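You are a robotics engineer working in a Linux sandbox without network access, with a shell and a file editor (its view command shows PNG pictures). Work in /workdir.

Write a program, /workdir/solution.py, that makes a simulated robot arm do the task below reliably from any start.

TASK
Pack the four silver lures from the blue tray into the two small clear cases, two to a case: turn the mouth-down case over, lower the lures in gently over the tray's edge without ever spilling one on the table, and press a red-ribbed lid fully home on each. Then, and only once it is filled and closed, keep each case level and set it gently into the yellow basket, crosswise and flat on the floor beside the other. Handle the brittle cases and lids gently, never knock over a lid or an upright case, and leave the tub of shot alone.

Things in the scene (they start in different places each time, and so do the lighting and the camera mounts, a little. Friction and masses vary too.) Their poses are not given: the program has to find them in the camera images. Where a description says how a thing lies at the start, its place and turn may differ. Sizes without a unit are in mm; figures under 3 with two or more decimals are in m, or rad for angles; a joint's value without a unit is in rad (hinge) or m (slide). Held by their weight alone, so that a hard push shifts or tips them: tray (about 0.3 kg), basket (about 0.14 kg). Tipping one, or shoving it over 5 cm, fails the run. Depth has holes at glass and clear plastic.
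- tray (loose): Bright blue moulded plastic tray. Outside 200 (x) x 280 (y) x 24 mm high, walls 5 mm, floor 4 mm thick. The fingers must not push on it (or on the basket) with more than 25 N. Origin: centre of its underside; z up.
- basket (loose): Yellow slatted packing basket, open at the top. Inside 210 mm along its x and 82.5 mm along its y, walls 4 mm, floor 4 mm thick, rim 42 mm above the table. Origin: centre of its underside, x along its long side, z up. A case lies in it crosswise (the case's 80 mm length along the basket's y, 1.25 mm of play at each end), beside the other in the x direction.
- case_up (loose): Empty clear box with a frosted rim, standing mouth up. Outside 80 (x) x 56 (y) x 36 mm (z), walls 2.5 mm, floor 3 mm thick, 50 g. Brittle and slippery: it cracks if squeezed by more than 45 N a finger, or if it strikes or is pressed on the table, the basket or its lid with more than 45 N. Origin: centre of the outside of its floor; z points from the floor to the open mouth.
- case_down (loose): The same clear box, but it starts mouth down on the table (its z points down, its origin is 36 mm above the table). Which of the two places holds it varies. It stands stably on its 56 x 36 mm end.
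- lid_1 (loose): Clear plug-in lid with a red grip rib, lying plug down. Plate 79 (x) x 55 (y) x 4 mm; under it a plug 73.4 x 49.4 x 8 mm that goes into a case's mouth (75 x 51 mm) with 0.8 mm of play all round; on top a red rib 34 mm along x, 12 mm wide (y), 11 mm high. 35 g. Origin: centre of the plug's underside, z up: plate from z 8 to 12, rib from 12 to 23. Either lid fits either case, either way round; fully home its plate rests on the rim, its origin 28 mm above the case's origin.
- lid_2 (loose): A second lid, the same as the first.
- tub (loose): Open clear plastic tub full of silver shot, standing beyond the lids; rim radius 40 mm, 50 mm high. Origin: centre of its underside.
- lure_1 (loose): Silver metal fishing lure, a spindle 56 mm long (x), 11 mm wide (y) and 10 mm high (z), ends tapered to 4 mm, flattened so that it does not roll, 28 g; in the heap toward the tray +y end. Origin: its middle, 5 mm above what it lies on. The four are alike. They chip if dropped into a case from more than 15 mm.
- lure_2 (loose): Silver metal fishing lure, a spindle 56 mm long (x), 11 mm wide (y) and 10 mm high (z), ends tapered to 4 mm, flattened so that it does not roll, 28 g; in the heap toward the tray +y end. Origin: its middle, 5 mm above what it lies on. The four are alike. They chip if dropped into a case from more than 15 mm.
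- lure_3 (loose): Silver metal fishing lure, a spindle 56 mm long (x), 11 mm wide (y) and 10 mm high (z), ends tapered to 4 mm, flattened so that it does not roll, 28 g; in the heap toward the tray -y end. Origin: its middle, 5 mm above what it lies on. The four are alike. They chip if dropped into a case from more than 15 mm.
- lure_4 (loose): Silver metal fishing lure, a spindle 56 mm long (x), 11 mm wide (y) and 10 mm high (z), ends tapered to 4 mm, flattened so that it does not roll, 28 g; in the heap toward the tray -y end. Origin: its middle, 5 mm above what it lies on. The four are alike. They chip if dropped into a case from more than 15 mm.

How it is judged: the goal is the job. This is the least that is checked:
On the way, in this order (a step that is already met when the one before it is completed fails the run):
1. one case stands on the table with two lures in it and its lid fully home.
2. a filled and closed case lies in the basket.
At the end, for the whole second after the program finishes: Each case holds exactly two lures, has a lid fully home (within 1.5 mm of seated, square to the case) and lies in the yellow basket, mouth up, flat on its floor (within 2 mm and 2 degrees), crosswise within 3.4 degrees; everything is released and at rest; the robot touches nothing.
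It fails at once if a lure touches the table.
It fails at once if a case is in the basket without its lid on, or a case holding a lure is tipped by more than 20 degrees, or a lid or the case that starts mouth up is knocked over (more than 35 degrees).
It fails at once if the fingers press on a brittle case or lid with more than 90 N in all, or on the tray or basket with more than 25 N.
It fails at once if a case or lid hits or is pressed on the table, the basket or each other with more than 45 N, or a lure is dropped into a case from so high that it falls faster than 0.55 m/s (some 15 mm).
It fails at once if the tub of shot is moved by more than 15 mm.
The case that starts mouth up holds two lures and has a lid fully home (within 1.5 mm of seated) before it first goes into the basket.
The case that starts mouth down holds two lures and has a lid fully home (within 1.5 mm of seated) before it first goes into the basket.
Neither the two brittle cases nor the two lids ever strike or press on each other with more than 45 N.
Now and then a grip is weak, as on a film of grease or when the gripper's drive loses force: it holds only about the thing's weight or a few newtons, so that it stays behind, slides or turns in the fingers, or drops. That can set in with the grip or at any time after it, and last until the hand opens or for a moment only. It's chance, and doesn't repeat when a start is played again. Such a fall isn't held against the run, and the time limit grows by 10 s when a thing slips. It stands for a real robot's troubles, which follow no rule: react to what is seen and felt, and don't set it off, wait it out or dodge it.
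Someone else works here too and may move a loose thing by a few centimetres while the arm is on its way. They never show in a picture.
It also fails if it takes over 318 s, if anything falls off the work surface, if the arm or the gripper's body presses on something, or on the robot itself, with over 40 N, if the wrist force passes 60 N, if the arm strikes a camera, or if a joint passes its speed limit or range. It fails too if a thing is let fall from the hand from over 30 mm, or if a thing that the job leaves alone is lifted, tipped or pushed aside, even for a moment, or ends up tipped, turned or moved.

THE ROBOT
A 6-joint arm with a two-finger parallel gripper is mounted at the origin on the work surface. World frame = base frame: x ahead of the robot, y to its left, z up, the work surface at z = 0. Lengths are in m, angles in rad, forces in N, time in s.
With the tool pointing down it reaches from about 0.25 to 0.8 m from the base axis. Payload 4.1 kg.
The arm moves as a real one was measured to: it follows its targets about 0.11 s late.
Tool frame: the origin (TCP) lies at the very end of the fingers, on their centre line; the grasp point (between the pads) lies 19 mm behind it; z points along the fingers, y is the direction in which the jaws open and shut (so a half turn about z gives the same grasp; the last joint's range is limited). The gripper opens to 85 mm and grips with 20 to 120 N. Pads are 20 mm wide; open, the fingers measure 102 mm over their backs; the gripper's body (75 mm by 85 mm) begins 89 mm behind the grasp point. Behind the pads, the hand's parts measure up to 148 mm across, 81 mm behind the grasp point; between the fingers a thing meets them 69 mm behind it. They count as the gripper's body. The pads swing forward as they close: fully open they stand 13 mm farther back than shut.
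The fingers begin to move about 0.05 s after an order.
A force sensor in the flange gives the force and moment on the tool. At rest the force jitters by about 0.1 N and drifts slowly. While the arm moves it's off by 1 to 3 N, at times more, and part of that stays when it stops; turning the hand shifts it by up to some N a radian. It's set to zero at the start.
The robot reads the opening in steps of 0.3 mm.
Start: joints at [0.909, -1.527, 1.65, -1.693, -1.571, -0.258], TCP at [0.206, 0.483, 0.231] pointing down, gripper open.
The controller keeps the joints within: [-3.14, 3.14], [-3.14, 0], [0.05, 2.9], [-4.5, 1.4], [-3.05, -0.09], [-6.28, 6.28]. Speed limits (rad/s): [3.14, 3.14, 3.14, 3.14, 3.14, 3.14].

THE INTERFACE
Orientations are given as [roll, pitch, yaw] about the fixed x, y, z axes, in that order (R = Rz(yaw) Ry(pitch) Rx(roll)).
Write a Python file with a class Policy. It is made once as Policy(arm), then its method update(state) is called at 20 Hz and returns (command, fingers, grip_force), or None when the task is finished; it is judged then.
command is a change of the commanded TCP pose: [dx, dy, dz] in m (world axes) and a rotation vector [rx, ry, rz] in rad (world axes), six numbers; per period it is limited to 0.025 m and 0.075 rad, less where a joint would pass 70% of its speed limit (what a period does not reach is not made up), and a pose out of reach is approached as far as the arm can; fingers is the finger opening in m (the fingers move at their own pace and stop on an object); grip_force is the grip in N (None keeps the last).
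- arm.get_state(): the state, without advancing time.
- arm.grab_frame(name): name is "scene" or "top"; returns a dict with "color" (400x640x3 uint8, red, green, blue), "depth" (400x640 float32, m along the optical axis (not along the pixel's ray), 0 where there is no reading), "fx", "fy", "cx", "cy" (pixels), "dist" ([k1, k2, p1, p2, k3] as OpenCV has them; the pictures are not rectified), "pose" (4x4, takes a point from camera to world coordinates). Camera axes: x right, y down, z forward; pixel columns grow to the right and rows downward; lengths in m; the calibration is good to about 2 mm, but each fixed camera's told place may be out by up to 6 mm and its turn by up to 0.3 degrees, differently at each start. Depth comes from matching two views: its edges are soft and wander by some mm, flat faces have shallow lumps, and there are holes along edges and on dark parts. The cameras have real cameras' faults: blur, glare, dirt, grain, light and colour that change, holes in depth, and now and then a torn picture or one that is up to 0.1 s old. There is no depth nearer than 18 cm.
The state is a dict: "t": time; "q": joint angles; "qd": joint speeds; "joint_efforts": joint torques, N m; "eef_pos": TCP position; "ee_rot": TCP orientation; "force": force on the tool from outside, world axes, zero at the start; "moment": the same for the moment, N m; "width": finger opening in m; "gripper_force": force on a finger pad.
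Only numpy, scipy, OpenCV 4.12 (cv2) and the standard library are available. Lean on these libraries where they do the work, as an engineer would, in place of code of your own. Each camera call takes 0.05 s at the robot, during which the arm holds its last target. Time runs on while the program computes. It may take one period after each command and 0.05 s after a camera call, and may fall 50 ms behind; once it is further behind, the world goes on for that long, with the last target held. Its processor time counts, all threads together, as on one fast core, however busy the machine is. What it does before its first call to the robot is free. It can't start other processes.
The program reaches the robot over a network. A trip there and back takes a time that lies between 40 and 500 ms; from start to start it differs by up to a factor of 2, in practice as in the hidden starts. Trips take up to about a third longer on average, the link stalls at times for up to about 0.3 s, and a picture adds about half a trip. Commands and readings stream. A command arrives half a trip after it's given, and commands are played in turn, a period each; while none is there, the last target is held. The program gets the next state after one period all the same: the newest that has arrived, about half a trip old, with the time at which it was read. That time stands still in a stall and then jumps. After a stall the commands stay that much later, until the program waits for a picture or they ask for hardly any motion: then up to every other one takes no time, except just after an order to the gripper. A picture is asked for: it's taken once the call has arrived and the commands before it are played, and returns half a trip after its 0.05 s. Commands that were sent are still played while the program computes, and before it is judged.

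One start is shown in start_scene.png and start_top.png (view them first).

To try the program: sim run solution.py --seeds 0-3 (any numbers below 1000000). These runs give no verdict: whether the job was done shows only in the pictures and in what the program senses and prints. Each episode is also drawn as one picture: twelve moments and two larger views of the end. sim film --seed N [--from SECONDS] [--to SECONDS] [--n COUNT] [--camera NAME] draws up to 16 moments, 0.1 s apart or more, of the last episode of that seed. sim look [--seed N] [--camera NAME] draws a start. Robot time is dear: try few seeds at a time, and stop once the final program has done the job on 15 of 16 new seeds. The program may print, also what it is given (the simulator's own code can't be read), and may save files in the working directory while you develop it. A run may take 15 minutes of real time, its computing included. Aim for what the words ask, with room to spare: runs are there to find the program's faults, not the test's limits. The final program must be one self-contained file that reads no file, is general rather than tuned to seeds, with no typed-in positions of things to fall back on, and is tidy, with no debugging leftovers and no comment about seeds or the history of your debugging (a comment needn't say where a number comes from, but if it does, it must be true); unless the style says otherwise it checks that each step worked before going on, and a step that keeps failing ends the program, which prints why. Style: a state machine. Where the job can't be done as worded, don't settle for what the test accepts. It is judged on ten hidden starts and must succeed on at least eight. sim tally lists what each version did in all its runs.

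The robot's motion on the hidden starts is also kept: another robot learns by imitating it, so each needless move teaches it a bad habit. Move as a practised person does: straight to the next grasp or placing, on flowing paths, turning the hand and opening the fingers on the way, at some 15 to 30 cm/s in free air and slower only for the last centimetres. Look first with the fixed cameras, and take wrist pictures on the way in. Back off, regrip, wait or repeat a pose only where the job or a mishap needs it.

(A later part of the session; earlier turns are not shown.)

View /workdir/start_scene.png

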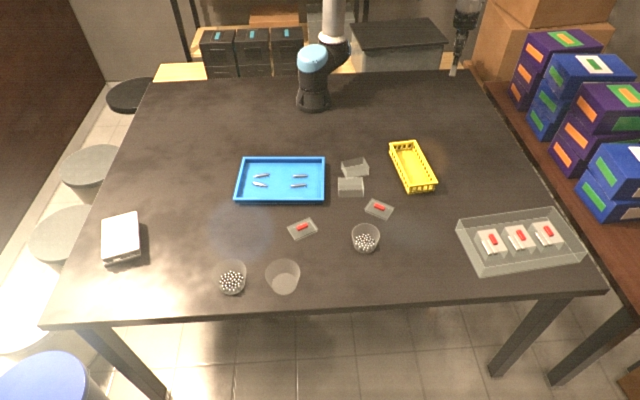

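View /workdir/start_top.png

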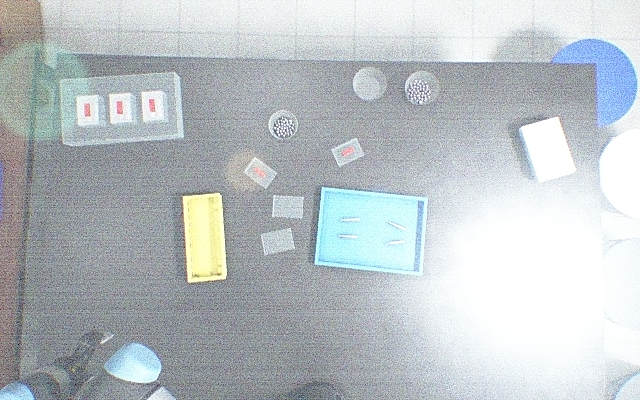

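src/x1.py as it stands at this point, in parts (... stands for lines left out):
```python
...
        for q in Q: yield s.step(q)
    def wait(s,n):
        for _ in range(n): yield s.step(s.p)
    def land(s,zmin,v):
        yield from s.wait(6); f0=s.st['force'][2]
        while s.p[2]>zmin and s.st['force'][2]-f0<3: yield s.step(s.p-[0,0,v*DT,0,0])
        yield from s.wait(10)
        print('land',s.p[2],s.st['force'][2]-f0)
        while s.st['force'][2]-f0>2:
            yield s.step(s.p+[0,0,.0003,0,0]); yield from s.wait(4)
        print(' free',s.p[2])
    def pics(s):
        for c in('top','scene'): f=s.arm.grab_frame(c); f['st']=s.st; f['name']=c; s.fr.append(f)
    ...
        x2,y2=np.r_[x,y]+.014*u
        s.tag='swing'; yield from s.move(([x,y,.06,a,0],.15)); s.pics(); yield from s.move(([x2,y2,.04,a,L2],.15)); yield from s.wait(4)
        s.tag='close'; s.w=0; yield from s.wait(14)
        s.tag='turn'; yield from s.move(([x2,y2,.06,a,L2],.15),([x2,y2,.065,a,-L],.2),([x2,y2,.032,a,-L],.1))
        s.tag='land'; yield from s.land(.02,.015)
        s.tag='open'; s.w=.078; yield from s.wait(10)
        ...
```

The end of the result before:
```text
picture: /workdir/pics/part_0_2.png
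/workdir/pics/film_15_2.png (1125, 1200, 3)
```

View /workdir/pics/part_0_2.png

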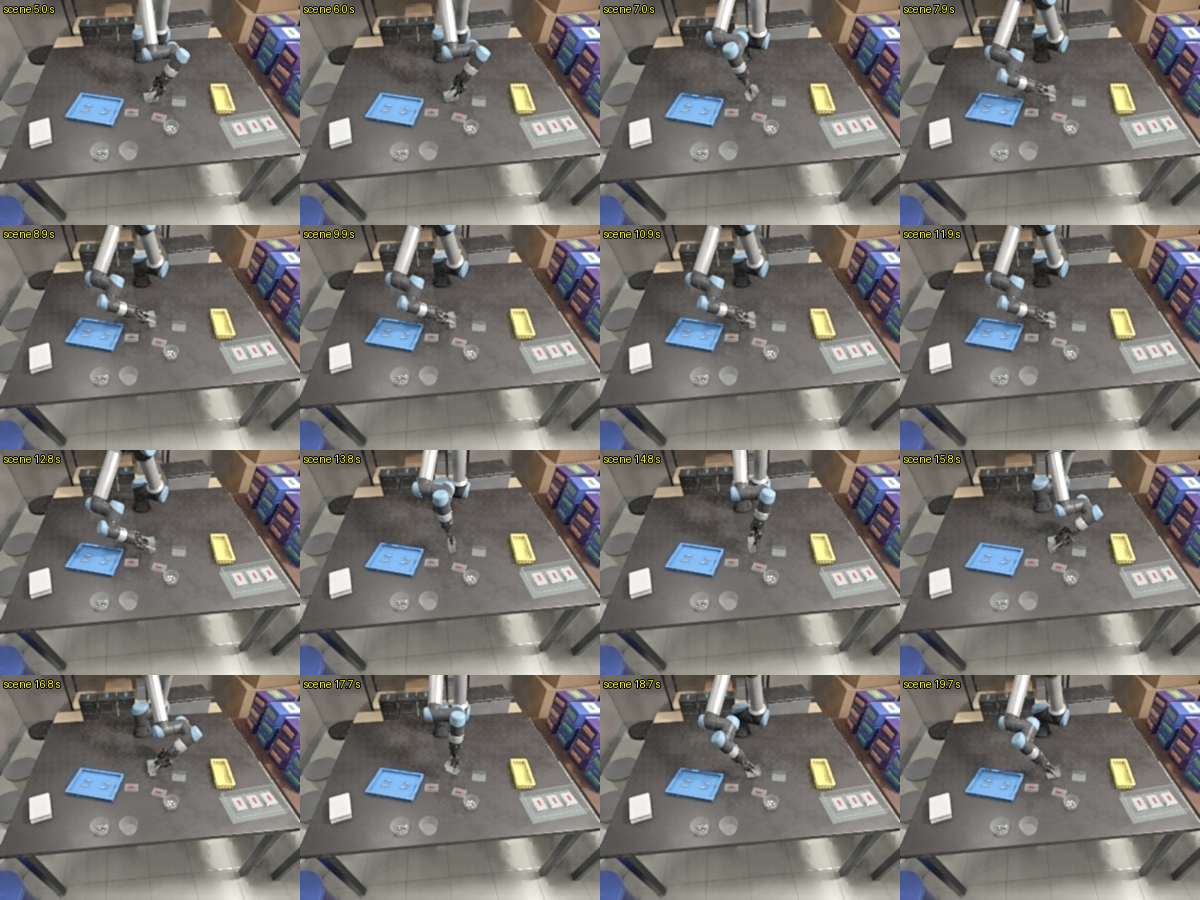

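```bash
cd /workdir; python3 - <<'E'
s=open('src/x1.py').read()
a=s.index("    def land("); b=s.index("    def pics(")
s=s[:a]+'''    def land(s,zmin,v):
        yield from s.wait(6); f0=s.st['force'][2]
        while s.p[2]>zmin and s.st['force'][2]-f0<2.5: yield s.step(s.p-[0,0,.004*DT,0,0])
        yield s.step(s.p+[0,0,.0008,0,0])
        yield from s.wait(10)
        print('land',s.p[2],s.st['force'][2]-f0)
        pickle.dump((s.log,s.fr),open('/workdir/data/x1_%d.pkl'%s.id,'wb'))
'''+s[b:]
s=s.replace("[x2,y2,.032,a,-L],.1))","[x2,y2,.032,a,-L],.1)); s.pics()")
open('src/x1.py','w').write(s)
E
cat src/a_head.py src/b_geom.py src/x1.py > x1.py; sim run x1.py --seeds 2; cat > t3.py <<'E'
import pickle,glob
exec(open('x1.py').read())
np.set_printoptions(linewidth=250,precision=2,suppress=True)
log,fr=pickle.load(open(glob.glob('data/x1_*')[0],'rb'))
for i,(tag,st,p,w) in enumerate(log):
    if tag in('close','land','open') or i%3==0:
        print(tag,'%.2f'%st['t'],'z %.2f'%(p[2]*1e3),(st['eef_pos']-tcp(p))*1e3,np.degrees((Rotation.from_euler('xyz',st['ee_rot'])*rot(p).inv()).as_rotvec()),st['force'],st['moment'],'%.1f %.1f'%(st['width']*1e3,st['gripper_force']))
E
python3 t3.py | awk '!/^land/ || NR%1==0' | head -400
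```

```text
seed 2: ran (25.51 s)
  peaks (forces smoothed over 0.04 s; joint_speed as a share of its limit): {'wrist_N': 15.25, 'joint_speed': 0.36}; upsets: ['case_up was moved 19 mm at 1.9 s']
  printed:
    0.48188264273699605 0.027298620852129828 1.732087960653966
    land 0.04000000000000008 5.649178388820673
    land 0.02600000000000004 -0.2826537929007593
    0.4796343378033129 0.041116910360067344 (array([0.48052304, 0.03920949, 1.66044766]), 0.4067796610169492)
seed 2 drawn, picture: /workdir/pics/film_16_2.png
1 run
go 0.00 z 254.01 [-0.25  0.43  0.14] [ 0.02 -0.01 -0.03] [0. 0. 0.] [-0.  0.  0.] 85.3 0.0
go 0.51 z 249.49 [-8.05 13.98  4.61] [ 0.96 -0.4  -0.97] [-0.36  0.05  0.31] [ 0.04  0.02 -0.01] 85.1 0.0
go 0.66 z 238.58 [-23.2   40.09  13.16] [ 2.79 -1.09 -2.73] [-1.71  1.31  0.62] [ 0.17  0.1  -0.03] 85.1 0.0
go 0.81 z 226.90 [-28.56  49.66  16.19] [ 3.48 -1.25 -3.38] [-0.31  0.39  1.61] [0.11 0.01 0.  ] 85.1 0.0
go 0.96 z 215.22 [-29.05  50.63  16.39] [ 3.59 -1.14 -3.48] [-0.34  0.28  1.21] [ 0.13 -0.07 -0.  ] 85.1 0.0
go 1.11 z 203.53 [-29.18  50.71  16.34] [ 3.65 -0.99 -3.49] [-0.27 -0.17  1.1 ] [ 0.21 -0.07  0.01] 85.1 0.0
go 1.25 z 191.85 [-31.34  54.15  17.38] [ 3.94 -0.89 -3.73] [ 0.06  0.31 -0.29] [ 0.29 -0.05  0.01] 85.1 0.0
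go 1.41 z 180.17 [-30.6   52.69  16.81] [ 3.87 -0.7  -3.62] [ 0.34 -0.62 -1.01] [ 0.37 -0.07  0.  ] 85.1 0.0
go 1.56 z 168.49 [-30.75  52.71  16.74] [ 3.9  -0.53 -3.62] [ 0.01  1.44 -0.68] [ 0.45 -0.08  0.02] 85.1 0.0
go 1.70 z 156.81 [-32.04  54.67  17.29] [ 4.06 -0.38 -3.75] [-0.25  0.38 -0.44] [ 0.5  -0.05  0.02] 85.1 0.0
go 1.86 z 145.12 [-30.99  52.67  16.57] [ 3.93 -0.19 -3.61] [ 0.57  0.8  -0.25] [ 0.58 -0.03  0.02] 85.1 0.0
go 2.00 z 133.44 [-32.27  54.6   17.13] [ 4.09 -0.03 -3.75] [-0.82  1.75 -0.3 ] [ 0.66 -0.02  0.01] 85.1 0.0
go 2.16 z 121.76 [-31.18  52.57  16.42] [ 3.94  0.14 -3.6 ] [0.41 0.95 0.01] [ 0.73  0.01 -0.  ] 85.1 0.0
go 2.31 z 110.14 [-31.14  52.34  16.3 ] [ 3.92  0.31 -3.59] [0.34 1.47 0.22] [0.8  0.05 0.03] 85.1 0.0
go 2.46 z 101.63 [-25.37  42.72  13.22] [ 3.2   0.36 -2.92] [-0.55  0.21 -0.9 ] [0.85 0.1  0.03] 85.1 0.0
go 2.60 z 100.00 [-10.47  17.67   5.26] [ 1.33  0.19 -1.22] [ 0.73 -0.03  0.26] [0.88 0.08 0.04] 85.1 0.0
down 3.04 z 97.13 [-0.01  0.    2.86] [-0.  0. -0.] [-0.18  1.39 -0.54] [0.95 0.17 0.02] 85.1 0.0
down 3.19 z 85.00 [ 0.08  0.01 13.8 ] [-0.   -0.02 -0.  ] [-0.05  0.89  0.49] [0.91 0.15 0.01] 85.1 0.0
down 3.33 z 70.00 [ 0.15  0.02 21.13] [-0.   -0.03  0.  ] [0.67 0.56 0.74] [0.93 0.16 0.  ] 85.1 0.0
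down 3.49 z 55.00 [ 0.09  0.02 21.31] [-0.   -0.01 -0.  ] [-0.24  0.22  0.65] [0.96 0.15 0.01] 85.1 0.0
down 3.64 z 40.00 [ 0.07  0.01 21.34] [-0.01 -0.   -0.  ] [-0.19  0.64  0.99] [0.94 0.14 0.02] 85.1 0.0
down 3.79 z 27.87 [ 0.03  0.01 18.83] [-0.01  0.01 -0.  ] [-0.01  0.75  0.81] [0.94 0.14 0.01] 85.1 0.0
down 3.94 z 25.00 [-0.02 -0.    8.16] [-0.01  0.01 -0.  ] [ 0.75  1.49 -0.05] [0.99 0.15 0.02] 85.1 0.0
down 4.09 z 25.00 [-0.12 -0.02  1.06] [-0.01  0.03 -0.  ] [0.92 0.62 0.57] [0.99 0.16 0.01] 85.1 0.0
down 4.23 z 25.00 [-0.04 -0.01  0.04] [-0.01  0.01 -0.  ] [-0.34  0.65  1.14] [0.96 0.14 0.01] 85.1 0.0
close 4.34 z 25.00 [-0.01 -0.   -0.  ] [-0.01  0.   -0.  ] [0.48 0.73 0.96] [0.94 0.15 0.  ] 85.1 0.0
close 4.39 z 25.00 [-0.  0. -0.] [-0.01  0.   -0.  ] [0.31 0.63 1.12] [0.95 0.16 0.01] 85.1 0.0
close 4.43 z 25.00 [ 0.   -0.    0.01] [-0.01  0.   -0.  ] [0.42 0.72 1.06] [0.96 0.15 0.01] 85.1 0.0
close 4.49 z 25.00 [0.01 0.   0.01] [-0.01 -0.   -0.  ] [0.68 0.84 0.99] [0.94 0.13 0.01] 81.5 0.0
close 4.54 z 25.00 [ 0. -0.  0.] [-0.01  0.   -0.  ] [0.58 0.25 0.88] [0.96 0.15 0.02] 74.0 0.0
close 4.59 z 25.00 [0. 0. 0.] [-0.01  0.   -0.  ] [0.32 0.65 0.9 ] [0.97 0.14 0.02] 66.6 0.0
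close 4.64 z 25.00 [-0. -0.  0.] [-0.01  0.   -0.  ] [0.55 0.79 1.28] [0.97 0.14 0.01] 59.1 0.0
close 4.68 z 25.00 [ 0.16 -0.07  0.22] [-0.02 -0.03  0.  ] [ 0.73 -0.25  2.88] [0.77 0.07 0.03] 55.0 23.6
close 4.74 z 25.00 [ 0.17 -0.06  0.21] [-0.02 -0.03  0.  ] [0.7  0.48 3.1 ] [0.61 0.11 0.05] 55.0 23.9
close 4.79 z 25.00 [ 0.17 -0.05  0.21] [-0.02 -0.03  0.  ] [0.82 0.68 3.46] [0.63 0.09 0.05] 55.0 23.9
close 4.83 z 25.00 [ 0.16 -0.05  0.21] [-0.02 -0.03  0.  ] [1.08 0.63 3.43] [0.63 0.09 0.04] 55.0 23.9
close 4.89 z 25.00 [ 0.17 -0.05  0.21] [-0.02 -0.03  0.  ] [0.89 0.36 3.22] [0.62 0.08 0.04] 55.0 23.8
close 4.93 z 25.00 [ 0.16 -0.05  0.21] [-0.02 -0.03  0.  ] [1.05 0.48 3.42] [0.61 0.09 0.05] 55.0 23.9
close 4.99 z 25.00 [ 0.17 -0.05  0.21] [-0.02 -0.03  0.  ] [0.78 0.69 3.36] [0.63 0.09 0.06] 55.0 23.9
close 5.04 z 25.00 [ 0.17 -0.05  0.21] [-0.02 -0.03  0.  ] [0.77 0.61 3.12] [0.62 0.09 0.04] 55.0 23.9
close 5.09 z 25.00 [ 0.17 -0.05  0.21] [-0.02 -0.03  0.  ] [0.93 0.72 3.48] [0.62 0.11 0.05] 55.0 23.9
close 5.14 z 25.00 [ 0.17 -0.05  0.21] [-0.02 -0.03  0.  ] [1.   0.62 3.68] [0.61 0.09 0.04] 55.0 23.9
close 5.19 z 25.00 [ 0.17 -0.06  0.21] [-0.02 -0.03 -0.  ] [1.06 0.6  3.29] [0.62 0.09 0.04] 55.0 23.9
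close 5.23 z 25.00 [ 0.16 -0.05  0.21] [-0.02 -0.03  0.  ] [0.93 0.68 3.33] [0.62 0.09 0.05] 55.0 23.9
close 5.29 z 25.00 [ 0.17 -0.05  0.21] [-0.02 -0.03  0.  ] [0.86 0.7  3.51] [0.62 0.1  0.05] 55.0 23.9
turn 5.72 z 29.30 [ 0.16 -0.05 -4.09] [-0.02 -0.03  0.  ] [0.88 0.5  3.19] [0.65 0.07 0.06] 55.0 23.9
turn 5.87 z 46.84 [ -0.14  -0.1  -19.99] [-0.28 -0.01 -0.  ] [ 0.11 -0.   -0.8 ] [1.08 0.18 0.01] 55.0 23.6
turn 6.02 z 59.18 [  0.07  -1.49 -19.24] [-4.49 -0.67  0.  ] [-0.07  1.27 -2.05] [1.09 0.2  0.02] 55.0 23.6
turn 6.17 z 60.76 [ 0.63 -3.64 -4.38] [-10.92  -1.74   0.03] [-0.03  1.5  -0.51] [1.01 0.17 0.01] 55.0 23.6
turn 6.32 z 61.28 [ 0.59 -4.88 -0.11] [-13.03  -2.01   0.01] [ 0.54  0.9  -0.67] [0.78 0.14 0.01] 55.0 23.6
turn 6.46 z 61.81 [ 0.54 -5.57 -0.53] [-13.78  -2.09   0.01] [-0.88  0.87 -0.93] [0.51 0.1  0.02] 55.0 23.6
turn 6.61 z 62.33 [ 0.51 -5.64 -1.43] [-13.82  -2.09   0.04] [-0.24  0.74 -1.59] [0.21 0.05 0.01] 55.0 23.6
turn 6.77 z 62.86 [ 0.42 -5.27 -2.31] [-13.31  -2.01   0.08] [ 1.44  0.49 -1.09] [-0.1   0.01  0.  ] 55.0 23.6
turn 6.92 z 63.38 [ 0.33 -4.97 -3.16] [-13.31  -2.01   0.11] [ 0.27 -0.08 -0.17] [-0.38 -0.04  0.  ] 55.0 23.6
turn 7.07 z 63.91 [ 0.31 -4.72 -3.95] [-13.56  -2.08   0.11] [-0.18 -0.17 -1.27] [-0.64 -0.08  0.  ] 55.0 23.6
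turn 7.22 z 64.44 [ 0.19 -4.16 -4.7 ] [-13.8   -2.14   0.15] [ 0.39  0.08 -0.94] [-0.92 -0.13 -0.  ] 55.0 23.6
turn 7.36 z 62.47 [ 0.06 -3.33 -2.51] [-12.82  -1.99   0.16] [ 0.4   0.64 -0.65] [-1.15 -0.17  0.01] 55.0 23.6
turn 7.52 z 54.50 [-0.11 -1.38  7.07] [-5.74 -0.87  0.11] [ 1.   -0.87 -1.42] [-1.38 -0.19 -0.01] 55.0 23.6
turn 7.67 z 52.00 [-0.01 -0.49  5.43] [-0.97 -0.11  0.  ] [ 0.86 -0.25 -1.56] [-1.54 -0.22  0.  ] 55.0 23.6
land 7.72 z 52.00 [-0.04 -0.32  3.31] [-0.43 -0.03 -0.01] [ 0.83 -0.32 -1.9 ] [-1.55 -0.23  0.  ] 55.0 23.6
land 8.04 z 52.00 [-0.02 -0.01 -0.02] [-0.01  0.    0.  ] [ 0.46 -0.13 -0.49] [-1.49 -0.23 -0.  ] 55.0 23.6
land 8.10 z 52.00 [-0.01 -0.01 -0.02] [-0.01  0.    0.  ] [ 0.38 -0.38 -0.29] [-1.49 -0.23  0.  ] 55.0 23.6
land 8.14 z 52.00 [-0.01 -0.01 -0.02] [-0.01  0.    0.  ] [ 0.28 -0.07 -0.46] [-1.48 -0.23  0.  ] 55.0 23.6
land 8.20 z 52.00 [-0.01 -0.01 -0.02] [-0.01  0.    0.  ] [ 0.49 -0.11 -0.33] [-1.5  -0.21 -0.01] 55.0 23.6
land 8.25 z 52.00 [-0.01 -0.   -0.02] [-0.01  0.    0.  ] [ 0.16 -0.14 -0.45] [-1.47 -0.23  0.01] 55.0 23.6
land 8.29 z 51.80 [-0.01 -0.    0.18] [-0.01  0.    0.  ] [ 0.46  0.04 -0.6 ] [-1.49 -0.21 -0.01] 55.0 23.6
land 8.34 z 51.60 [-0.01 -0.01  0.38] [-0.01  0.    0.  ] [ 0.19 -0.18 -0.55] [-1.48 -0.22  0.01] 55.0 23.6
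land 8.40 z 51.40 [-0.01 -0.01  0.58] [-0.01  0.    0.  ] [ 0.38 -0.12 -0.56] [-1.48 -0.22  0.  ] 55.0 23.6
land 8.45 z 51.20 [-0.01 -0.01  0.73] [-0.01  0.    0.  ] [ 0.58 -0.28 -0.61] [-1.47 -0.22 -0.01] 55.0 23.6
land 8.50 z 51.00 [-0.01 -0.01  0.81] [-0.01  0.    0.  ] [ 0.63 -0.37 -0.67] [-1.47 -0.24 -0.  ] 55.0 23.6
land 8.55 z 50.80 [-0.01 -0.01  0.85] [-0.01 -0.    0.  ] [ 0.32 -0.4  -0.83] [-1.49 -0.21  0.  ] 55.0 23.6
land 8.60 z 50.60 [-0.01 -0.01  0.86] [-0.01  0.    0.  ] [ 0.39 -0.55 -0.78] [-1.48 -0.23 -0.01] 55.0 23.6
land 8.64 z 50.40 [-0.01 -0.01  0.9 ] [-0.01  0.    0.  ] [ 0.38 -1.03 -0.62] [-1.49 -0.22 -0.01] 55.0 23.6
land 8.69 z 50.20 [-0.01 -0.01  0.9 ] [-0.01  0.    0.  ] [ 0.02 -0.67 -0.7 ] [-1.49 -0.23 -0.  ] 55.0 23.6
land 8.75 z 50.00 [-0.01 -0.    0.87] [-0.01  0.    0.  ] [ 0.32 -0.55 -1.03] [-1.48 -0.22 -0.01] 55.0 23.6
land 8.80 z 49.80 [-0.02 -0.01  0.86] [-0.01  0.    0.  ] [ 0.58 -0.81 -0.81] [-1.47 -0.22 -0.02] 55.0 23.6
land 8.84 z 49.60 [-0.01 -0.01  0.9 ] [-0.01  0.    0.  ] [ 0.65 -0.56 -0.29] [-1.48 -0.23 -0.  ] 55.0 23.6
land 8.90 z 49.40 [-0.01 -0.01  0.87] [-0.01  0.    0.  ] [ 1.02 -0.29 -0.91] [-1.47 -0.22  0.01] 55.0 23.6
land 8.95 z 49.20 [-0.01 -0.01  0.87] [-0.01  0.    0.  ] [ 0.87 -0.21 -1.08] [-1.48 -0.22 -0.01] 55.0 23.6
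land 8.99 z 49.00 [-0.01 -0.01  0.9 ] [-0.01  0.    0.  ] [ 0.64 -0.09 -0.45] [-1.48 -0.21  0.01] 55.0 23.6
land 9.05 z 48.80 [-0.01 -0.01  0.86] [-0.01  0.    0.  ] [ 0.81 -0.44 -0.75] [-1.49 -0.22 -0.01] 55.0 23.6
land 9.09 z 48.60 [-0.02 -0.01  0.9 ] [-0.01  0.    0.  ] [ 0.51 -0.28 -0.54] [-1.49 -0.23  0.02] 55.0 23.6
land 9.14 z 48.40 [-0.02 -0.    0.9 ] [-0.01  0.    0.  ] [ 0.61 -0.53 -0.79] [-1.47 -0.21 -0.02] 55.0 23.6
land 9.19 z 48.20 [-0.01 -0.01  0.9 ] [-0.01  0.    0.  ] [ 0.51 -0.54 -0.64] [-1.48 -0.21  0.  ] 55.0 23.6
land 9.24 z 48.00 [-0.02 -0.01  0.9 ] [-0.01  0.    0.  ] [ 0.5  -0.44 -1.12] [-1.49 -0.21 -0.02] 55.0 23.6
land 9.30 z 47.80 [-0.01 -0.01  0.87] [-0.01  0.    0.  ] [ 0.39 -0.59 -0.97] [-1.49 -0.23 -0.  ] 55.0 23.6
land 9.35 z 47.60 [-0.01 -0.01  0.87] [-0.01  0.    0.  ] [ 0.63 -0.16 -0.62] [-1.49 -0.21  0.01] 55.0 23.6
land 9.40 z 47.40 [-0.02 -0.01  0.86] [-0.01  0.    0.  ] [ 0.19 -0.16 -0.58] [-1.48 -0.21  0.01] 55.0 23.6
land 9.45 z 47.20 [-0.01 -0.01  0.87] [-0.01  0.    0.  ] [ 0.03 -0.36 -0.64] [-1.49 -0.24 -0.02] 55.0 23.6
land 9.49 z 47.00 [-0.01 -0.01  0.9 ] [-0.01  0.    0.  ] [ 0.04 -0.53 -0.45] [-1.49 -0.25 -0.01] 55.0 23.6
land 9.55 z 46.80 [-0.01 -0.    0.87] [-0.01  0.    0.  ] [-0.19 -0.45 -0.31] [-1.47 -0.24 -0.01] 55.0 23.6
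land 9.60 z 46.60 [-0.01 -0.01  0.87] [-0.01  0.    0.  ] [-0.08 -0.57 -0.37] [-1.49 -0.23  0.  ] 55.0 23.6
land 9.62 z 46.40 [-0.01 -0.01  1.  ] [-0.01  0.    0.  ] [-0.16 -0.31 -0.28] [-1.49 -0.23 -0.  ] 55.0 23.6
land 9.62 z 46.20 [-0.01 -0.01  1.2 ] [-0.01  0.    0.  ] [-0.16 -0.31 -0.28] [-1.49 -0.23 -0.  ] 55.0 23.6
land 9.74 z 46.00 [-0.02 -0.01  0.93] [-0.01  0.    0.  ] [ 0.4  -0.28 -0.26] [-1.48 -0.24  0.01] 55.0 23.6
land 9.79 z 45.80 [-0.02 -0.    1.04] [-0.01  0.    0.  ] [ 0.08 -0.1   0.11] [-1.47 -0.23 -0.  ] 55.0 23.6
land 9.85 z 45.60 [-0.01 -0.01  1.15] [-0.01  0.    0.  ] [ 0.01 -0.21 -0.16] [-1.48 -0.23  0.  ] 55.0 23.6
land 9.90 z 45.40 [-0.01 -0.01  1.22] [-0.01  0.    0.  ] [ 0.04 -0.15 -0.53] [-1.48 -0.23  0.01] 55.0 23.6
land 9.95 z 45.20 [-0.01 -0.01  1.25] [-0.01  0.    0.  ] [-0.03  0.05 -0.75] [-1.48 -0.22  0.  ] 55.0 23.6
land 10.00 z 45.00 [-0.01 -0.01  1.26] [-0.01  0.    0.  ] [ 0.02 -0.29 -0.44] [-1.49 -0.23 -0.  ] 55.0 23.6
land 10.05 z 44.80 [-0.01 -0.01  1.26] [-0.01  0.    0.  ] [ 0.21 -0.29 -0.25] [-1.49 -0.24 -0.  ] 55.0 23.6
land 10.10 z 44.60 [-0.01 -0.    1.26] [-0.01  0.    0.  ] [ 0.21 -0.11 -1.04] [-1.48 -0.24  0.  ] 55.0 23.6
land 10.15 z 44.40 [-0.01 -0.    1.27] [-0.01  0.    0.  ] [ 0.24 -0.41 -1.01] [-1.49 -0.21  0.01] 55.0 23.6
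land 10.20 z 44.20 [-0.01 -0.01  1.27] [-0.01  0.    0.  ] [ 0.25 -0.35 -0.68] [-1.48 -0.22  0.  ] 55.0 23.6
land 10.25 z 44.00 [-0.02 -0.01  1.26] [-0.01  0.    0.  ] [ 0.25 -0.69 -1.12] [-1.49 -0.22  0.  ] 55.0 23.6
land 10.29 z 43.80 [-0.02 -0.01  1.3 ] [-0.01  0.    0.  ] [ 0.31 -0.39 -1.25] [-1.49 -0.22  0.  ] 55.0 23.6
land 10.35 z 43.60 [-0.01 -0.01  1.26] [-0.01  0.    0.  ] [ 0.16 -0.19 -1.07] [-1.49 -0.22  0.01] 55.0 23.6
land 10.39 z 43.40 [-0.02 -0.01  1.3 ] [-0.01  0.    0.  ] [ 0.26 -0.06 -0.67] [-1.48 -0.23  0.  ] 55.0 23.6
land 10.45 z 43.20 [-0.02 -0.01  1.27] [-0.01  0.    0.  ] [ 0.37 -0.26 -0.99] [-1.47 -0.22 -0.  ] 55.0 23.6
land 10.50 z 43.00 [-0.01 -0.01  1.27] [-0.01  0.    0.  ] [ 0.05 -0.34 -1.04] [-1.47 -0.22 -0.01] 55.0 23.6
land 10.55 z 42.80 [-0.01 -0.01  1.27] [-0.01  0.    0.  ] [ 0.16 -0.24 -0.92] [-1.48 -0.22 -0.01] 55.0 23.6
land 10.59 z 42.60 [-0.02 -0.    1.3 ] [-0.01  0.    0.  ] [ 0.23 -0.55 -0.68] [-1.48 -0.22 -0.02] 55.0 23.6
land 10.64 z 42.40 [-0.02 -0.01  1.3 ] [-0.01  0.    0.  ] [ 0.42 -0.31 -0.85] [-1.47 -0.23 -0.01] 55.0 23.6
land 10.70 z 42.20 [-0.01 -0.01  1.27] [-0.01  0.    0.  ] [ 1.02  0.24 -0.76] [-1.5  -0.21  0.  ] 55.0 23.6
land 10.75 z 42.00 [-0.01 -0.01  1.26] [-0.01  0.    0.  ] [ 0.79 -0.08 -1.1 ] [-1.47 -0.22 -0.  ] 55.0 23.6
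land 10.79 z 41.80 [-0.01 -0.01  1.3 ] [-0.01  0.    0.  ] [ 0.49 -0.23 -0.7 ] [-1.49 -0.22  0.  ] 55.0 23.6
land 10.85 z 41.60 [-0.01 -0.01  1.27] [-0.01  0.    0.  ] [ 0.48 -0.64 -0.75] [-1.48 -0.22 -0.01] 55.0 23.6
land 10.89 z 41.40 [-0.01 -0.01  1.3 ] [-0.01  0.    0.  ] [ 0.61 -0.63 -0.64] [-1.5  -0.23 -0.01] 55.0 23.6
land 10.94 z 41.20 [-0.01 -0.01  1.3 ] [-0.01  0.    0.  ] [ 0.5  -0.64 -1.  ] [-1.48 -0.21  0.  ] 55.0 23.6
land 11.00 z 41.00 [-0.01 -0.    1.27] [-0.01  0.    0.  ] [ 0.7  -0.7  -0.85] [-1.48 -0.21 -0.01] 55.0 23.6
land 11.05 z 40.80 [-0.01 -0.01  1.27] [-0.01  0.    0.  ] [ 0.71 -0.61 -0.81] [-1.49 -0.22 -0.01] 55.0 23.6
land 11.10 z 40.60 [-0.02 -0.01  1.26] [-0.01  0.    0.  ] [ 0.65 -0.4  -0.64] [-1.48 -0.23 -0.  ] 55.0 23.6
land 11.15 z 40.40 [-0.02 -0.01  1.26] [-0.01  0.    0.  ] [ 0.65 -0.28 -0.99] [-1.48 -0.23 -0.  ] 55.0 23.6
land 11.20 z 40.20 [-0.02 -0.01  1.27] [-0.01  0.    0.  ] [ 0.59 -0.04 -0.25] [-1.49 -0.22  0.01] 55.0 23.6
land 11.25 z 40.00 [-0.02  0.    1.27] [-0.01  0.    0.  ] [ 0.11 -0.08 -0.56] [-1.48 -0.24 -0.01] 55.0 23.6
land 11.30 z 39.80 [-0.02 -0.    1.27] [-0.01  0.    0.  ] [ 0.44 -0.08 -0.01] [-1.5  -0.25  0.01] 55.0 23.6
land 11.35 z 39.60 [-0.01 -0.01  1.27] [-0.01  0.    0.  ] [ 0.5  -0.42 -0.15] [-1.5  -0.23 -0.02] 55.0 23.6
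land 11.40 z 39.40 [-0.02 -0.01  1.27] [-0.01  0.    0.  ] [ 0.41 -0.31 -0.17] [-1.48 -0.23 -0.  ] 55.0 23.6
land 11.45 z 39.20 [-0.02 -0.01  1.27] [-0.01  0.    0.  ] [-0.05 -0.67 -0.36] [-1.5  -0.22 -0.  ] 55.0 23.6
land 11.50 z 40.00 [-0.    0.01  0.3 ] [-0.  0. -0.] [-0.03 -1.49  2.61] [-0.9  -0.03  0.05] 55.0 23.8
land 11.55 z 40.00 [0.04 0.02 0.22] [ 0.    0.   -0.01] [-0.21 -1.43  5.82] [-0.23  0.24  0.14] 55.0 24.0
land 11.59 z 40.00 [0.07 0.03 0.16] [ 0.01  0.01 -0.02] [-0.48 -1.76  8.3 ] [0.37 0.48 0.24] 55.0 24.2
land 11.64 z 40.00 [0.1  0.04 0.1 ] [ 0.02  0.01 -0.03] [-1.18 -2.36 12.08] [1.07 0.84 0.43] 55.0 24.5
land 11.69 z 40.00 [0.12 0.02 0.05] [ 0.02  0.01 -0.04] [-1.7  -3.96 16.  ] [1.76 1.18 0.63] 55.0 24.8
land 11.74 z 40.00 [0.12 0.02 0.1 ] [ 0.02  0.01 -0.04] [-1.63 -2.58 13.05] [1.28 0.97 0.55] 55.0 24.5
land 11.80 z 40.00 [0.06 0.03 0.19] [ 0.01  0.01 -0.03] [-0.78 -0.51  7.2 ] [0.22 0.45 0.26] 55.0 24.0
land 11.84 z 40.00 [0.05 0.05 0.22] [ 0.01  0.01 -0.02] [-0.14 -0.55  5.7 ] [-0.04  0.32  0.19] 55.0 24.0
land 11.90 z 40.00 [0.04 0.06 0.23] [ 0.01  0.   -0.02] [-0.09 -0.73  5.48] [-0.16  0.25  0.17] 55.0 23.9
land 11.95 z 40.00 [0.05 0.06 0.23] [ 0.01  0.   -0.02] [ 0.08 -0.77  5.46] [-0.22  0.23  0.13] 55.0 23.9
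land 12.00 z 40.00 [0.06 0.05 0.22] [ 0.01  0.   -0.02] [ 0.46 -0.72  5.05] [-0.28  0.2   0.08] 55.0 23.9
open 12.05 z 40.00 [0.06 0.05 0.22] [ 0.01  0.   -0.02] [ 0.46 -0.9   5.05] [-0.28  0.17  0.08] 55.0 23.9
open 12.09 z 40.00 [0.06 0.06 0.22] [ 0.01  0.   -0.02] [ 0.41 -0.85  5.07] [-0.28  0.18  0.07] 55.0 23.9
open 12.15 z 40.00 [0.06 0.06 0.22] [ 0.01  0.   -0.02] [ 0.39 -0.66  5.28] [-0.28  0.17  0.08] 55.0 23.9
open 12.20 z 40.00 [0.04 0.02 0.12] [-0.   -0.   -0.01] [ 0.45 -0.6   0.3 ] [-1.38 -0.2  -0.01] 58.6 0.0
open 12.25 z 40.00 [ 0.01 -0.01  0.04] [-0.01 -0.    0.  ] [ 0.83 -0.5   0.36] [-1.36 -0.21 -0.01] 66.0 0.0
open 12.29 z 40.00 [ 0.   -0.    0.02] [-0.01 -0.    0.  ] [ 0.74 -0.53 -0.  ] [-1.36 -0.21 -0.  ] 72.2 0.0
open 12.35 z 40.00 [ 0.01 -0.    0.01] [-0.01 -0.    0.  ] [ 1.06 -0.66  0.21] [-1.36 -0.22  0.01] 77.9 0.0
open 12.40 z 40.00 [ 0.   -0.    0.01] [-0.01 -0.    0.  ] [ 0.85 -0.62  0.31] [-1.38 -0.21 -0.  ] 77.9 0.0
open 12.45 z 40.00 [ 0.   -0.    0.01] [-0.01 -0.    0.  ] [ 0.79 -0.55  0.06] [-1.37 -0.2  -0.  ] 77.9 0.0
open 12.50 z 40.00 [-0.   -0.    0.01] [-0.01 -0.    0.  ] [ 0.72 -0.74  0.01] [-1.37 -0.21 -0.01] 77.9 0.0
swing 12.60 z 40.23 [-0.03  0.15 -0.02] [0.61 0.1  0.  ] [ 0.66 -0.68  0.06] [-1.37 -0.21 -0.01] 77.9 0.0
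swing 12.75 z 42.33 [-0.26  1.51 -0.37] [ 6.14  1.01 -0.  ] [ 0.96 -0.35 -0.28] [-1.4  -0.23  0.  ] 77.9 0.0
swing 12.90 z 45.73 [-0.7   3.25 -1.41] [12.17  2.04  0.  ] [ 0.34 -0.41 -1.15] [-1.4  -0.21  0.01] 77.9 0.0
swing 13.04 z 49.17 [-1.11  4.52 -2.28] [14.13  2.41  0.08] [ 0.85  0.   -0.77] [-1.17 -0.17  0.01] 77.9 0.0
swing 13.20 z 52.61 [-1.25  5.04 -2.97] [13.75  2.37  0.11] [ 0.05  0.17 -1.03] [-0.93 -0.15  0.01] 77.9 0.0
swing 13.35 z 56.04 [-1.32  5.38 -3.86] [13.75  2.39  0.11] [ 0.47 -0.13 -1.24] [-0.7 -0.1 -0. ] 77.9 0.0
swing 13.50 z 59.02 [-1.25  5.02 -4.37] [12.49  2.19  0.09] [ 0.33  0.22 -0.06] [-0.46 -0.05  0.01] 77.9 0.0
swing 13.65 z 59.98 [-0.78  2.65 -2.62] [6.25 1.15 0.07] [ 0.93  1.17 -0.13] [-0.13  0.    0.01] 77.9 0.0
swing 14.08 z 59.77 [-0.02  0.14  0.23] [0.62 0.1  0.01] [ 0.24  0.72 -0.86] [-0.    0.03  0.01] 77.9 0.0
swing 14.22 z 57.67 [-0.11  0.82  2.13] [ 6.13  1.   -0.01] [ 0.42  0.36 -0.72] [-0.04  0.02  0.02] 77.9 0.0
swing 14.38 z 54.27 [-0.23  1.16  3.44] [11.79  1.95 -0.04] [ 0.45 -0.15  0.4 ] [-0.02  0.01  0.01] 77.9 0.0
swing 14.53 z 50.83 [-0.46  1.23  2.69] [13.11  2.26 -0.04] [-0.65  0.36 -0.26] [0.32 0.05 0.02] 77.9 0.0
swing 14.68 z 47.39 [-0.44  1.01  1.85] [13.24  2.3  -0.05] [0.34 0.45 0.34] [0.6  0.09 0.  ] 77.9 0.0
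swing 14.83 z 43.96 [-0.47  0.49  1.08] [13.27  2.3  -0.09] [-0.6   0.78  0.41] [0.85 0.15 0.02] 77.9 0.0
swing 14.98 z 40.98 [-0.49 -0.18  0.4 ] [12.02  2.09 -0.13] [-1.01  0.95  0.58] [1.08 0.17 0.01] 77.9 0.0
swing 15.13 z 40.02 [-0.52 -0.39 -0.23] [ 5.87  1.08 -0.13] [-0.17  1.58  0.03] [1.32 0.22 0.02] 77.9 0.0
swing 15.28 z 40.00 [-0.31  0.09 -0.48] [ 1.08  0.27 -0.01] [-0.04  1.78 -0.47] [1.43 0.23 0.01] 77.9 0.0
close 15.43 z 40.00 [-0.08  0.1  -0.19] [0.09 0.04 0.01] [0.66 1.13 0.54] [1.39 0.23 0.  ] 77.9 0.0
close 15.48 z 40.00 [-0.04  0.06 -0.11] [0.03 0.02 0.01] [0.4  1.18 1.18] [1.37 0.2  0.02] 77.9 0.0
close 15.53 z 40.00 [-0.    0.04 -0.05] [0.01 0.01 0.  ] [0.13 1.35 0.94] [1.36 0.2  0.01] 77.9 0.0
close 15.58 z 40.00 [-0.01  0.02 -0.03] [0. 0. 0.] [0.31 1.29 0.78] [1.37 0.21 0.02] 74.5 0.0
close 15.63 z 40.00 [-0.01  0.01 -0.01] [-0.  0.  0.] [0.11 1.54 0.79] [1.37 0.22 0.03] 67.1 0.0
close 15.68 z 40.00 [-0.    0.   -0.01] [-0.  0. -0.] [0.48 1.25 0.71] [1.37 0.21 0.01] 59.6 0.0
close 15.73 z 40.00 [ 0.14 -0.05  0.24] [-0.03 -0.03  0.01] [0.02 1.11 1.54] [1.15 0.2  0.06] 55.0 25.8
close 15.78 z 40.00 [ 0.14 -0.04  0.22] [-0.02 -0.03  0.  ] [0.15 1.15 2.32] [0.87 0.15 0.07] 55.0 25.9
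close 15.82 z 40.00 [ 0.14 -0.04  0.22] [-0.02 -0.03  0.  ] [0.23 1.21 2.36] [0.88 0.15 0.07] 55.0 25.9
close 15.88 z 40.00 [ 0.14 -0.04  0.22] [-0.02 -0.03  0.  ] [0.24 1.18 2.08] [0.85 0.14 0.08] 55.0 25.9
close 15.93 z 40.00 [ 0.11 -0.02  0.18] [-0.02 -0.02  0.  ] [-0.05  1.4   1.9 ] [1.01 0.1  0.12] 55.0 26.1
close 15.97 z 40.00 [ 0.11 -0.02  0.18] [-0.02 -0.02  0.  ] [-0.19  1.32  1.62] [0.99 0.14 0.07] 55.0 26.1
close 16.02 z 40.00 [ 0.12 -0.02  0.18] [-0.02 -0.02  0.  ] [-0.27  1.18  1.93] [0.99 0.13 0.07] 55.0 26.1
close 16.08 z 40.00 [ 0.11 -0.03  0.18] [-0.02 -0.02  0.  ] [-0.24  1.36  1.95] [0.99 0.14 0.07] 55.0 26.1
turn 16.18 z 41.49 [ 0.11 -0.03 -1.31] [-0.02 -0.02  0.  ] [-0.04  1.13  1.84] [0.99 0.13 0.05] 55.0 26.1
turn 16.32 z 52.91 [  0.02  -0.24 -12.22] [-1.01 -0.16 -0.  ] [-0.01  1.51 -0.7 ] [1.53 0.25 0.01] 55.0 26.0
turn 16.48 z 60.23 [  0.1   -1.78 -11.69] [-7.05 -1.09  0.  ] [ 0.7   0.67 -1.98] [ 1.58  0.28 -0.  ] 55.0 26.0
turn 16.63 z 60.93 [ 0.28 -3.51 -0.54] [-12.45  -1.93  -0.02] [-0.38  1.52 -0.99] [ 1.46  0.26 -0.01] 55.0 26.0
turn 16.77 z 61.46 [ 0.28 -4.83  1.74] [-14.17  -2.17  -0.08] [-0.49  1.14 -1.29] [1.26 0.21 0.03] 55.0 26.0
turn 16.79 z 61.98 [ 0.78 -7.98  2.61] [-22.5   -3.51  -0.08] [ 0.18  0.66 -1.38] [1.24 0.21 0.01] 55.0 26.0
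turn 17.07 z 62.51 [ 0.96 -7.75  1.4 ] [-20.66  -3.29  -0.  ] [ 0.44  2.   -0.98] [1.11 0.19 0.01] 55.0 26.0
turn 17.19 z 63.03 [ 1.08 -9.26  0.03] [-23.96  -3.75   0.03] [ 0.    0.95 -0.88] [0.78 0.14 0.01] 55.0 26.0
turn 17.38 z 63.56 [ 1.   -8.74 -1.59] [-21.58  -3.35   0.03] [-0.09  1.   -0.44] [0.42 0.06 0.  ] 55.0 26.0
turn 17.53 z 64.08 [ 0.96 -8.62 -3.02] [-21.6   -3.35   0.06] [ 0.44  0.99 -0.3 ] [0.11 0.02 0.02] 55.0 26.0
turn 17.68 z 64.46 [ 0.9  -8.42 -4.31] [-22.03  -3.43   0.1 ] [ 0.02  0.03 -0.72] [-0.16 -0.02  0.01] 55.0 26.0
turn 17.83 z 59.67 [ 0.56 -6.56  0.51] [-18.32  -2.84   0.12] [ 0.7  -0.01 -0.58] [-0.49 -0.05 -0.01] 55.0 26.0
turn 17.98 z 46.16 [ 0.06 -3.34 15.61] [-9.94 -1.49  0.13] [ 0.09  0.64 -0.38] [-0.78 -0.11  0.01] 55.0 26.0
turn 18.13 z 34.54 [ 0.04 -1.17 25.93] [-2.71 -0.38  0.04] [ 0.76 -0.27 -0.32] [-1.03 -0.14  0.01] 55.0 26.0
turn 18.28 z 32.00 [ 0.04 -0.39 18.12] [-0.3  -0.03 -0.02] [ 0.45  0.3  -0.26] [-1.04 -0.14  0.01] 55.0 26.0
land 18.32 z 32.00 [ 0.04 -0.28 14.4 ] [-0.16 -0.01 -0.02] [ 0.59  0.28 -0.09] [-1.06 -0.16  0.01] 55.0 26.0
land 18.79 z 32.00 [-0.04  0.   -0.02] [-0.    0.01  0.  ] [ 0.24  0.28 -0.31] [-1.04 -0.17  0.  ] 55.0 26.0
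land 18.84 z 32.00 [-0.03 -0.   -0.02] [-0.01  0.01  0.  ] [ 0.47  0.26 -0.61] [-1.04 -0.14  0.02] 55.0 26.0
land 18.89 z 32.00 [-0.02 -0.   -0.02] [-0.01  0.    0.  ] [ 0.18  0.38 -0.3 ] [-1.05 -0.14  0.01] 55.0 26.0
land 18.94 z 32.00 [-0.03 -0.   -0.02] [-0.01  0.    0.  ] [ 0.38  0.39 -0.53] [-1.03 -0.15  0.01] 55.0 26.0
land 18.97 z 32.00 [-0.03 -0.   -0.02] [-0.01  0.    0.  ] [ 0.42  0.56 -0.53] [-1.04 -0.17  0.01] 55.0 26.0
land 18.97 z 31.80 [-0.03 -0.    0.18] [-0.01  0.    0.  ] [ 0.42  0.56 -0.53] [-1.04 -0.17  0.01] 55.0 26.0
land 18.97 z 31.60 [-0.03 -0.    0.38] [-0.01  0.    0.  ] [ 0.42  0.56 -0.53] [-1.04 -0.17  0.01] 55.0 26.0
land 19.14 z 31.40 [-0.03 -0.    0.58] [-0.01  0.    0.  ] [ 0.16  0.23 -0.48] [-1.04 -0.14  0.02] 55.0 26.0
land 19.19 z 31.20 [-0.03 -0.    0.78] [-0.01  0.    0.  ] [ 0.33  0.36 -0.49] [-1.03 -0.15  0.01] 55.0 26.0
land 19.24 z 31.00 [-0.02 -0.01  0.96] [-0.01  0.    0.  ] [ 0.22  0.2  -0.16] [-1.03 -0.16  0.  ] 55.0 26.0
land 19.29 z 30.80 [-0.02 -0.    1.06] [-0.01  0.    0.  ] [ 0.32  0.28 -0.32] [-1.04 -0.15  0.01] 55.0 26.0
land 19.34 z 30.60 [-0.02 -0.01  1.11] [-0.01  0.    0.  ] [ 0.57  0.16 -0.43] [-1.04 -0.15  0.03] 55.0 26.0
land 19.39 z 30.40 [-0.02 -0.    1.12] [-0.01  0.    0.  ] [ 0.65  0.37 -0.42] [-1.04 -0.16  0.  ] 55.0 26.0
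land 19.44 z 30.20 [-0.02 -0.    1.13] [-0.01  0.    0.  ] [ 0.94  0.09 -0.81] [-1.05 -0.15 -0.  ] 55.0 26.0
land 19.49 z 30.00 [-0.02 -0.    1.13] [-0.01  0.    0.  ] [ 0.51  0.45 -0.98] [-1.05 -0.15 -0.  ] 55.0 26.0
land 19.53 z 29.80 [-0.02 -0.    1.17] [-0.01  0.    0.  ] [ 0.53  0.33 -0.81] [-1.03 -0.16  0.  ] 55.0 26.0
land 19.58 z 29.60 [-0.03 -0.    1.16] [-0.01  0.    0.  ] [-0.19  0.55 -0.56] [-1.04 -0.16  0.  ] 55.0 26.0
land 19.64 z 29.40 [-0.03  0.    1.13] [-0.01  0.    0.  ] [-0.13  0.46 -0.69] [-1.04 -0.16 -0.  ] 55.0 26.0
land 19.69 z 29.20 [-0.02 -0.    1.13] [-0.01  0.    0.  ] [-0.09  0.03 -0.62] [-1.04 -0.15 -0.  ] 55.0 26.0
land 19.73 z 29.00 [-0.03 -0.    1.16] [-0.01  0.    0.  ] [ 0.09 -0.16 -0.49] [-1.04 -0.16  0.  ] 55.0 26.0
land 19.78 z 28.80 [-0.02 -0.    1.17] [-0.01  0.    0.  ] [ 0.21  0.15 -0.38] [-1.02 -0.17 -0.01] 55.0 26.0
land 19.84 z 28.60 [-0.02 -0.    1.13] [-0.01  0.    0.  ] [ 0.21  0.06 -0.34] [-1.03 -0.16 -0.  ] 55.0 26.0
land 19.88 z 28.40 [-0.02 -0.    1.17] [-0.01  0.    0.  ] [ 0.03  0.27 -0.46] [-1.04 -0.16 -0.01] 55.0 26.0
land 19.94 z 28.20 [-0.03 -0.    1.13] [-0.01  0.    0.  ] [ 0.53  0.82 -0.83] [-1.05 -0.15 -0.  ] 55.0 26.0
land 19.99 z 28.00 [-0.02 -0.    1.13] [-0.01  0.    0.  ] [ 0.51  0.48 -1.05] [-1.05 -0.15  0.01] 55.0 26.0
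land 20.03 z 27.80 [-0.03 -0.    1.16] [-0.01  0.    0.  ] [ 0.3   0.35 -0.65] [-1.03 -0.15 -0.  ] 55.0 26.0
land 20.08 z 27.60 [-0.03 -0.    1.16] [-0.01  0.    0.  ] [ 0.17  0.22 -1.09] [-1.04 -0.15  0.01] 55.0 26.0
land 20.14 z 27.40 [-0.03 -0.    1.13] [-0.01  0.    0.  ] [ 0.28  0.29 -0.89] [-1.05 -0.16 -0.  ] 55.0 26.0
land 20.19 z 27.20 [-0.02 -0.    1.13] [-0.01  0.    0.  ] [ 0.04  0.25 -1.13] [-1.03 -0.15  0.01] 55.0 26.0
land 20.24 z 27.00 [-0.02  0.    1.13] [-0.01  0.    0.  ] [-0.07  0.27 -1.23] [-1.04 -0.13  0.01] 55.0 26.0
land 20.29 z 26.80 [-0.03 -0.    1.13] [-0.01  0.    0.  ] [-0.2  -0.04 -0.96] [-1.03 -0.15  0.02] 55.0 26.0
land 20.33 z 26.60 [-0.03  0.01  1.16] [-0.01  0.    0.  ] [ 0.12  0.05 -0.77] [-1.04 -0.17  0.  ] 55.0 26.0
land 20.39 z 26.40 [-0.02 -0.    1.13] [-0.01  0.    0.  ] [-0.03  0.31 -1.14] [-1.05 -0.15  0.01] 55.0 26.0
land 20.44 z 26.20 [-0.03 -0.    1.13] [-0.01  0.    0.  ] [ 0.11  0.12 -0.69] [-1.02 -0.15 -0.01] 55.0 26.0
land 20.49 z 26.00 [-0.02 -0.    1.14] [-0.01  0.    0.  ] [ 0.31  0.31 -1.  ] [-1.03 -0.14 -0.01] 55.0 26.0
land 20.54 z 25.80 [-0.02 -0.    1.13] [-0.01  0.    0.  ] [ 0.57 -0.16 -1.21] [-1.04 -0.14 -0.01] 55.0 26.0
land 20.59 z 25.60 [-0.03 -0.    1.13] [-0.01  0.    0.  ] [ 0.25 -0.19 -0.71] [-1.03 -0.15 -0.01] 55.0 26.0
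land 20.63 z 25.40 [-0.02  0.    1.17] [-0.01  0.    0.  ] [ 0.06 -0.04  0.83] [-0.88 -0.07  0.01] 55.0 26.1
land 20.68 z 25.20 [0.04 0.01 1.23] [-0.   -0.01 -0.  ] [0.51 0.   1.68] [-0.68 -0.02  0.02] 55.0 26.2
land 20.74 z 26.00 [ 0.09 -0.    0.26] [-0.   -0.01 -0.01] [-0.14 -0.33  2.54] [-0.62  0.02  0.03] 55.0 26.4
land 20.79 z 26.00 [ 0.09 -0.01  0.07] [-0.01 -0.01 -0.  ] [ 0.12 -0.01  2.24] [-0.66  0.03  0.04] 55.0 26.5
land 20.83 z 26.00 [ 0.1  -0.02 -0.09] [-0.01 -0.01 -0.01] [ 0.01 -0.52  2.31] [-0.65  0.03  0.05] 55.0 26.7
land 20.89 z 26.00 [ 0.1  -0.03 -0.32] [-0.01 -0.02 -0.01] [ 0.05 -0.5   2.46] [-0.66  0.03  0.03] 55.0 26.9
land 20.94 z 26.00 [ 0.09 -0.03 -0.42] [-0.01 -0.01 -0.01] [ 0.22 -0.1   1.46] [-0.77 -0.1  -0.01] 55.0 27.0
land 20.99 z 26.00 [-0.   -0.01 -0.29] [-0.01  0.   -0.  ] [ 0.    0.26 -0.95] [-1.04 -0.14 -0.  ] 55.0 26.7
land 21.04 z 26.00 [-0.02 -0.01 -0.15] [-0.01  0.    0.  ] [ 0.27  0.91 -0.64] [-1.04 -0.16  0.01] 55.0 26.7
land 21.09 z 26.00 [-0.01 -0.01 -0.07] [-0.01  0.    0.  ] [ 0.3   0.99 -0.95] [-1.04 -0.14  0.01] 55.0 26.7
land 21.14 z 26.00 [-0.01 -0.01 -0.04] [-0.01  0.    0.  ] [ 0.38  0.93 -0.95] [-1.04 -0.13  0.03] 55.0 26.7
land 21.19 z 26.00 [-0.02  0.   -0.03] [-0.01  0.    0.  ] [ 0.31  0.69 -0.85] [-1.03 -0.16  0.01] 55.0 26.7
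land 21.24 z 26.00 [-0.02 -0.   -0.02] [-0.01  0.    0.  ] [ 0.2   0.73 -0.69] [-1.06 -0.15  0.02] 55.0 26.7
open 21.29 z 26.00 [-0.02  0.   -0.02] [-0.01  0.    0.  ] [ 0.34  0.68 -0.81] [-1.06 -0.15  0.  ] 55.0 26.7
open 21.34 z 26.00 [-0.02  0.   -0.02] [-0.01  0.    0.  ] [ 0.23  0.6  -0.75] [-1.05 -0.16  0.01] 55.0 26.7
open 21.39 z 26.00 [-0.03 -0.   -0.02] [-0.01  0.    0.  ] [ 0.08  0.69 -0.71] [-1.04 -0.15  0.01] 55.0 26.7
open 21.44 z 26.00 [-0.03 -0.   -0.02] [-0.01  0.    0.  ] [ 0.08  0.47 -0.58] [-0.98 -0.11  0.03] 56.3 0.0
open 21.48 z 26.00 [-0.01  0.01 -0.01] [-0.01  0.    0.  ] [0.05 0.55 0.12] [-0.97 -0.13  0.03] 62.2 0.0
open 21.54 z 26.00 [-0. -0.  0.] [-0.01  0.    0.  ] [0.42 0.78 0.07] [-0.95 -0.12  0.  ] 70.9 0.0
open 21.59 z 26.00 [-0. -0.  0.] [-0.01  0.    0.  ] [0.16 0.37 0.16] [-0.95 -0.13  0.01] 77.4 0.0
open 21.64 z 26.00 [-0. -0.  0.] [-0.01  0.    0.  ] [ 0.48  0.59 -0.12] [-0.95 -0.14 -0.  ] 77.9 0.0
open 21.69 z 26.00 [-0. -0.  0.] [-0.01  0.    0.  ] [ 0.28  0.68 -0.17] [-0.95 -0.14  0.  ] 77.9 0.0
open 21.74 z 26.00 [-0. -0.  0.] [-0.01  0.    0.  ] [ 0.24  0.53 -0.22] [-0.96 -0.14  0.  ] 77.9 0.0
up 21.84 z 27.49 [-0.   -0.   -1.48] [-0.01  0.    0.  ] [ 0.4   0.42 -0.06] [-0.97 -0.13  0.01] 77.9 0.0
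up 21.98 z 41.27 [ -0.06   0.03 -15.09] [-0.    0.01  0.  ] [ 0.39  0.28 -0.47] [-0.98 -0.15  0.01] 77.9 0.0
up 22.13 z 63.50 [ -0.19   0.08 -31.75] [ 0.01  0.04 -0.  ] [ 0.13  0.13 -0.42] [-1.01 -0.15  0.01] 77.9 0.0
up 22.29 z 85.56 [ -0.1    0.85 -35.01] [0.1  0.04 0.  ] [-0.33  0.13 -0.71] [-0.96 -0.13  0.02] 77.9 0.0
up 22.44 z 98.67 [ -1.32  18.83 -25.53] [2.15 0.36 0.  ] [-0.73 -0.91 -0.64] [-0.93 -0.14 -0.02] 77.9 0.0
up 22.58 z 100.00 [-3.84 54.01 -7.81] [6.14 0.98 0.02] [ 0.17  0.28 -0.5 ] [-0.77 -0.12 -0.01] 77.9 0.0
up 22.74 z 100.00 [-4.78 67.65  0.45] [7.66 1.21 0.03] [0.   0.17 0.59] [-0.78 -0.12 -0.  ] 77.9 0.0
up 22.89 z 100.00 [-4.92 69.5   1.01] [7.88 1.25 0.03] [-0.78  0.09  0.61] [-0.74 -0.1   0.02] 77.9 0.0
up 23.04 z 100.00 [-4.94 69.69  0.79] [7.9  1.25 0.02] [-0.61  0.5  -0.72] [-0.61 -0.09  0.01] 77.9 0.0
up 23.18 z 100.00 [-5.13 72.18  0.54] [8.17 1.3  0.02] [1.34 0.6  0.37] [-0.45 -0.05  0.  ] 77.9 0.0
up 23.33 z 100.00 [-5.04 70.99  0.25] [8.04 1.28 0.02] [0.95 1.26 0.82] [-0.33 -0.04  0.01] 77.9 0.0
up 23.49 z 100.00 [-3.4  48.9  -0.03] [5.53 0.87 0.02] [-0.01  0.57  0.21] [-0.19 -0.01  0.01] 77.9 0.0
up 23.64 z 100.00 [-1.02 15.02 -0.04] [ 1.71  0.26 -0.  ] [ 0.16 -0.35 -0.03] [-0.2   0.01  0.01] 77.9 0.0
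up 23.79 z 100.00 [-0.18  1.64 -0.09] [ 0.2   0.04 -0.02] [-0.2   0.33  0.87] [-0.07  0.01  0.01] 77.9 0.0
```

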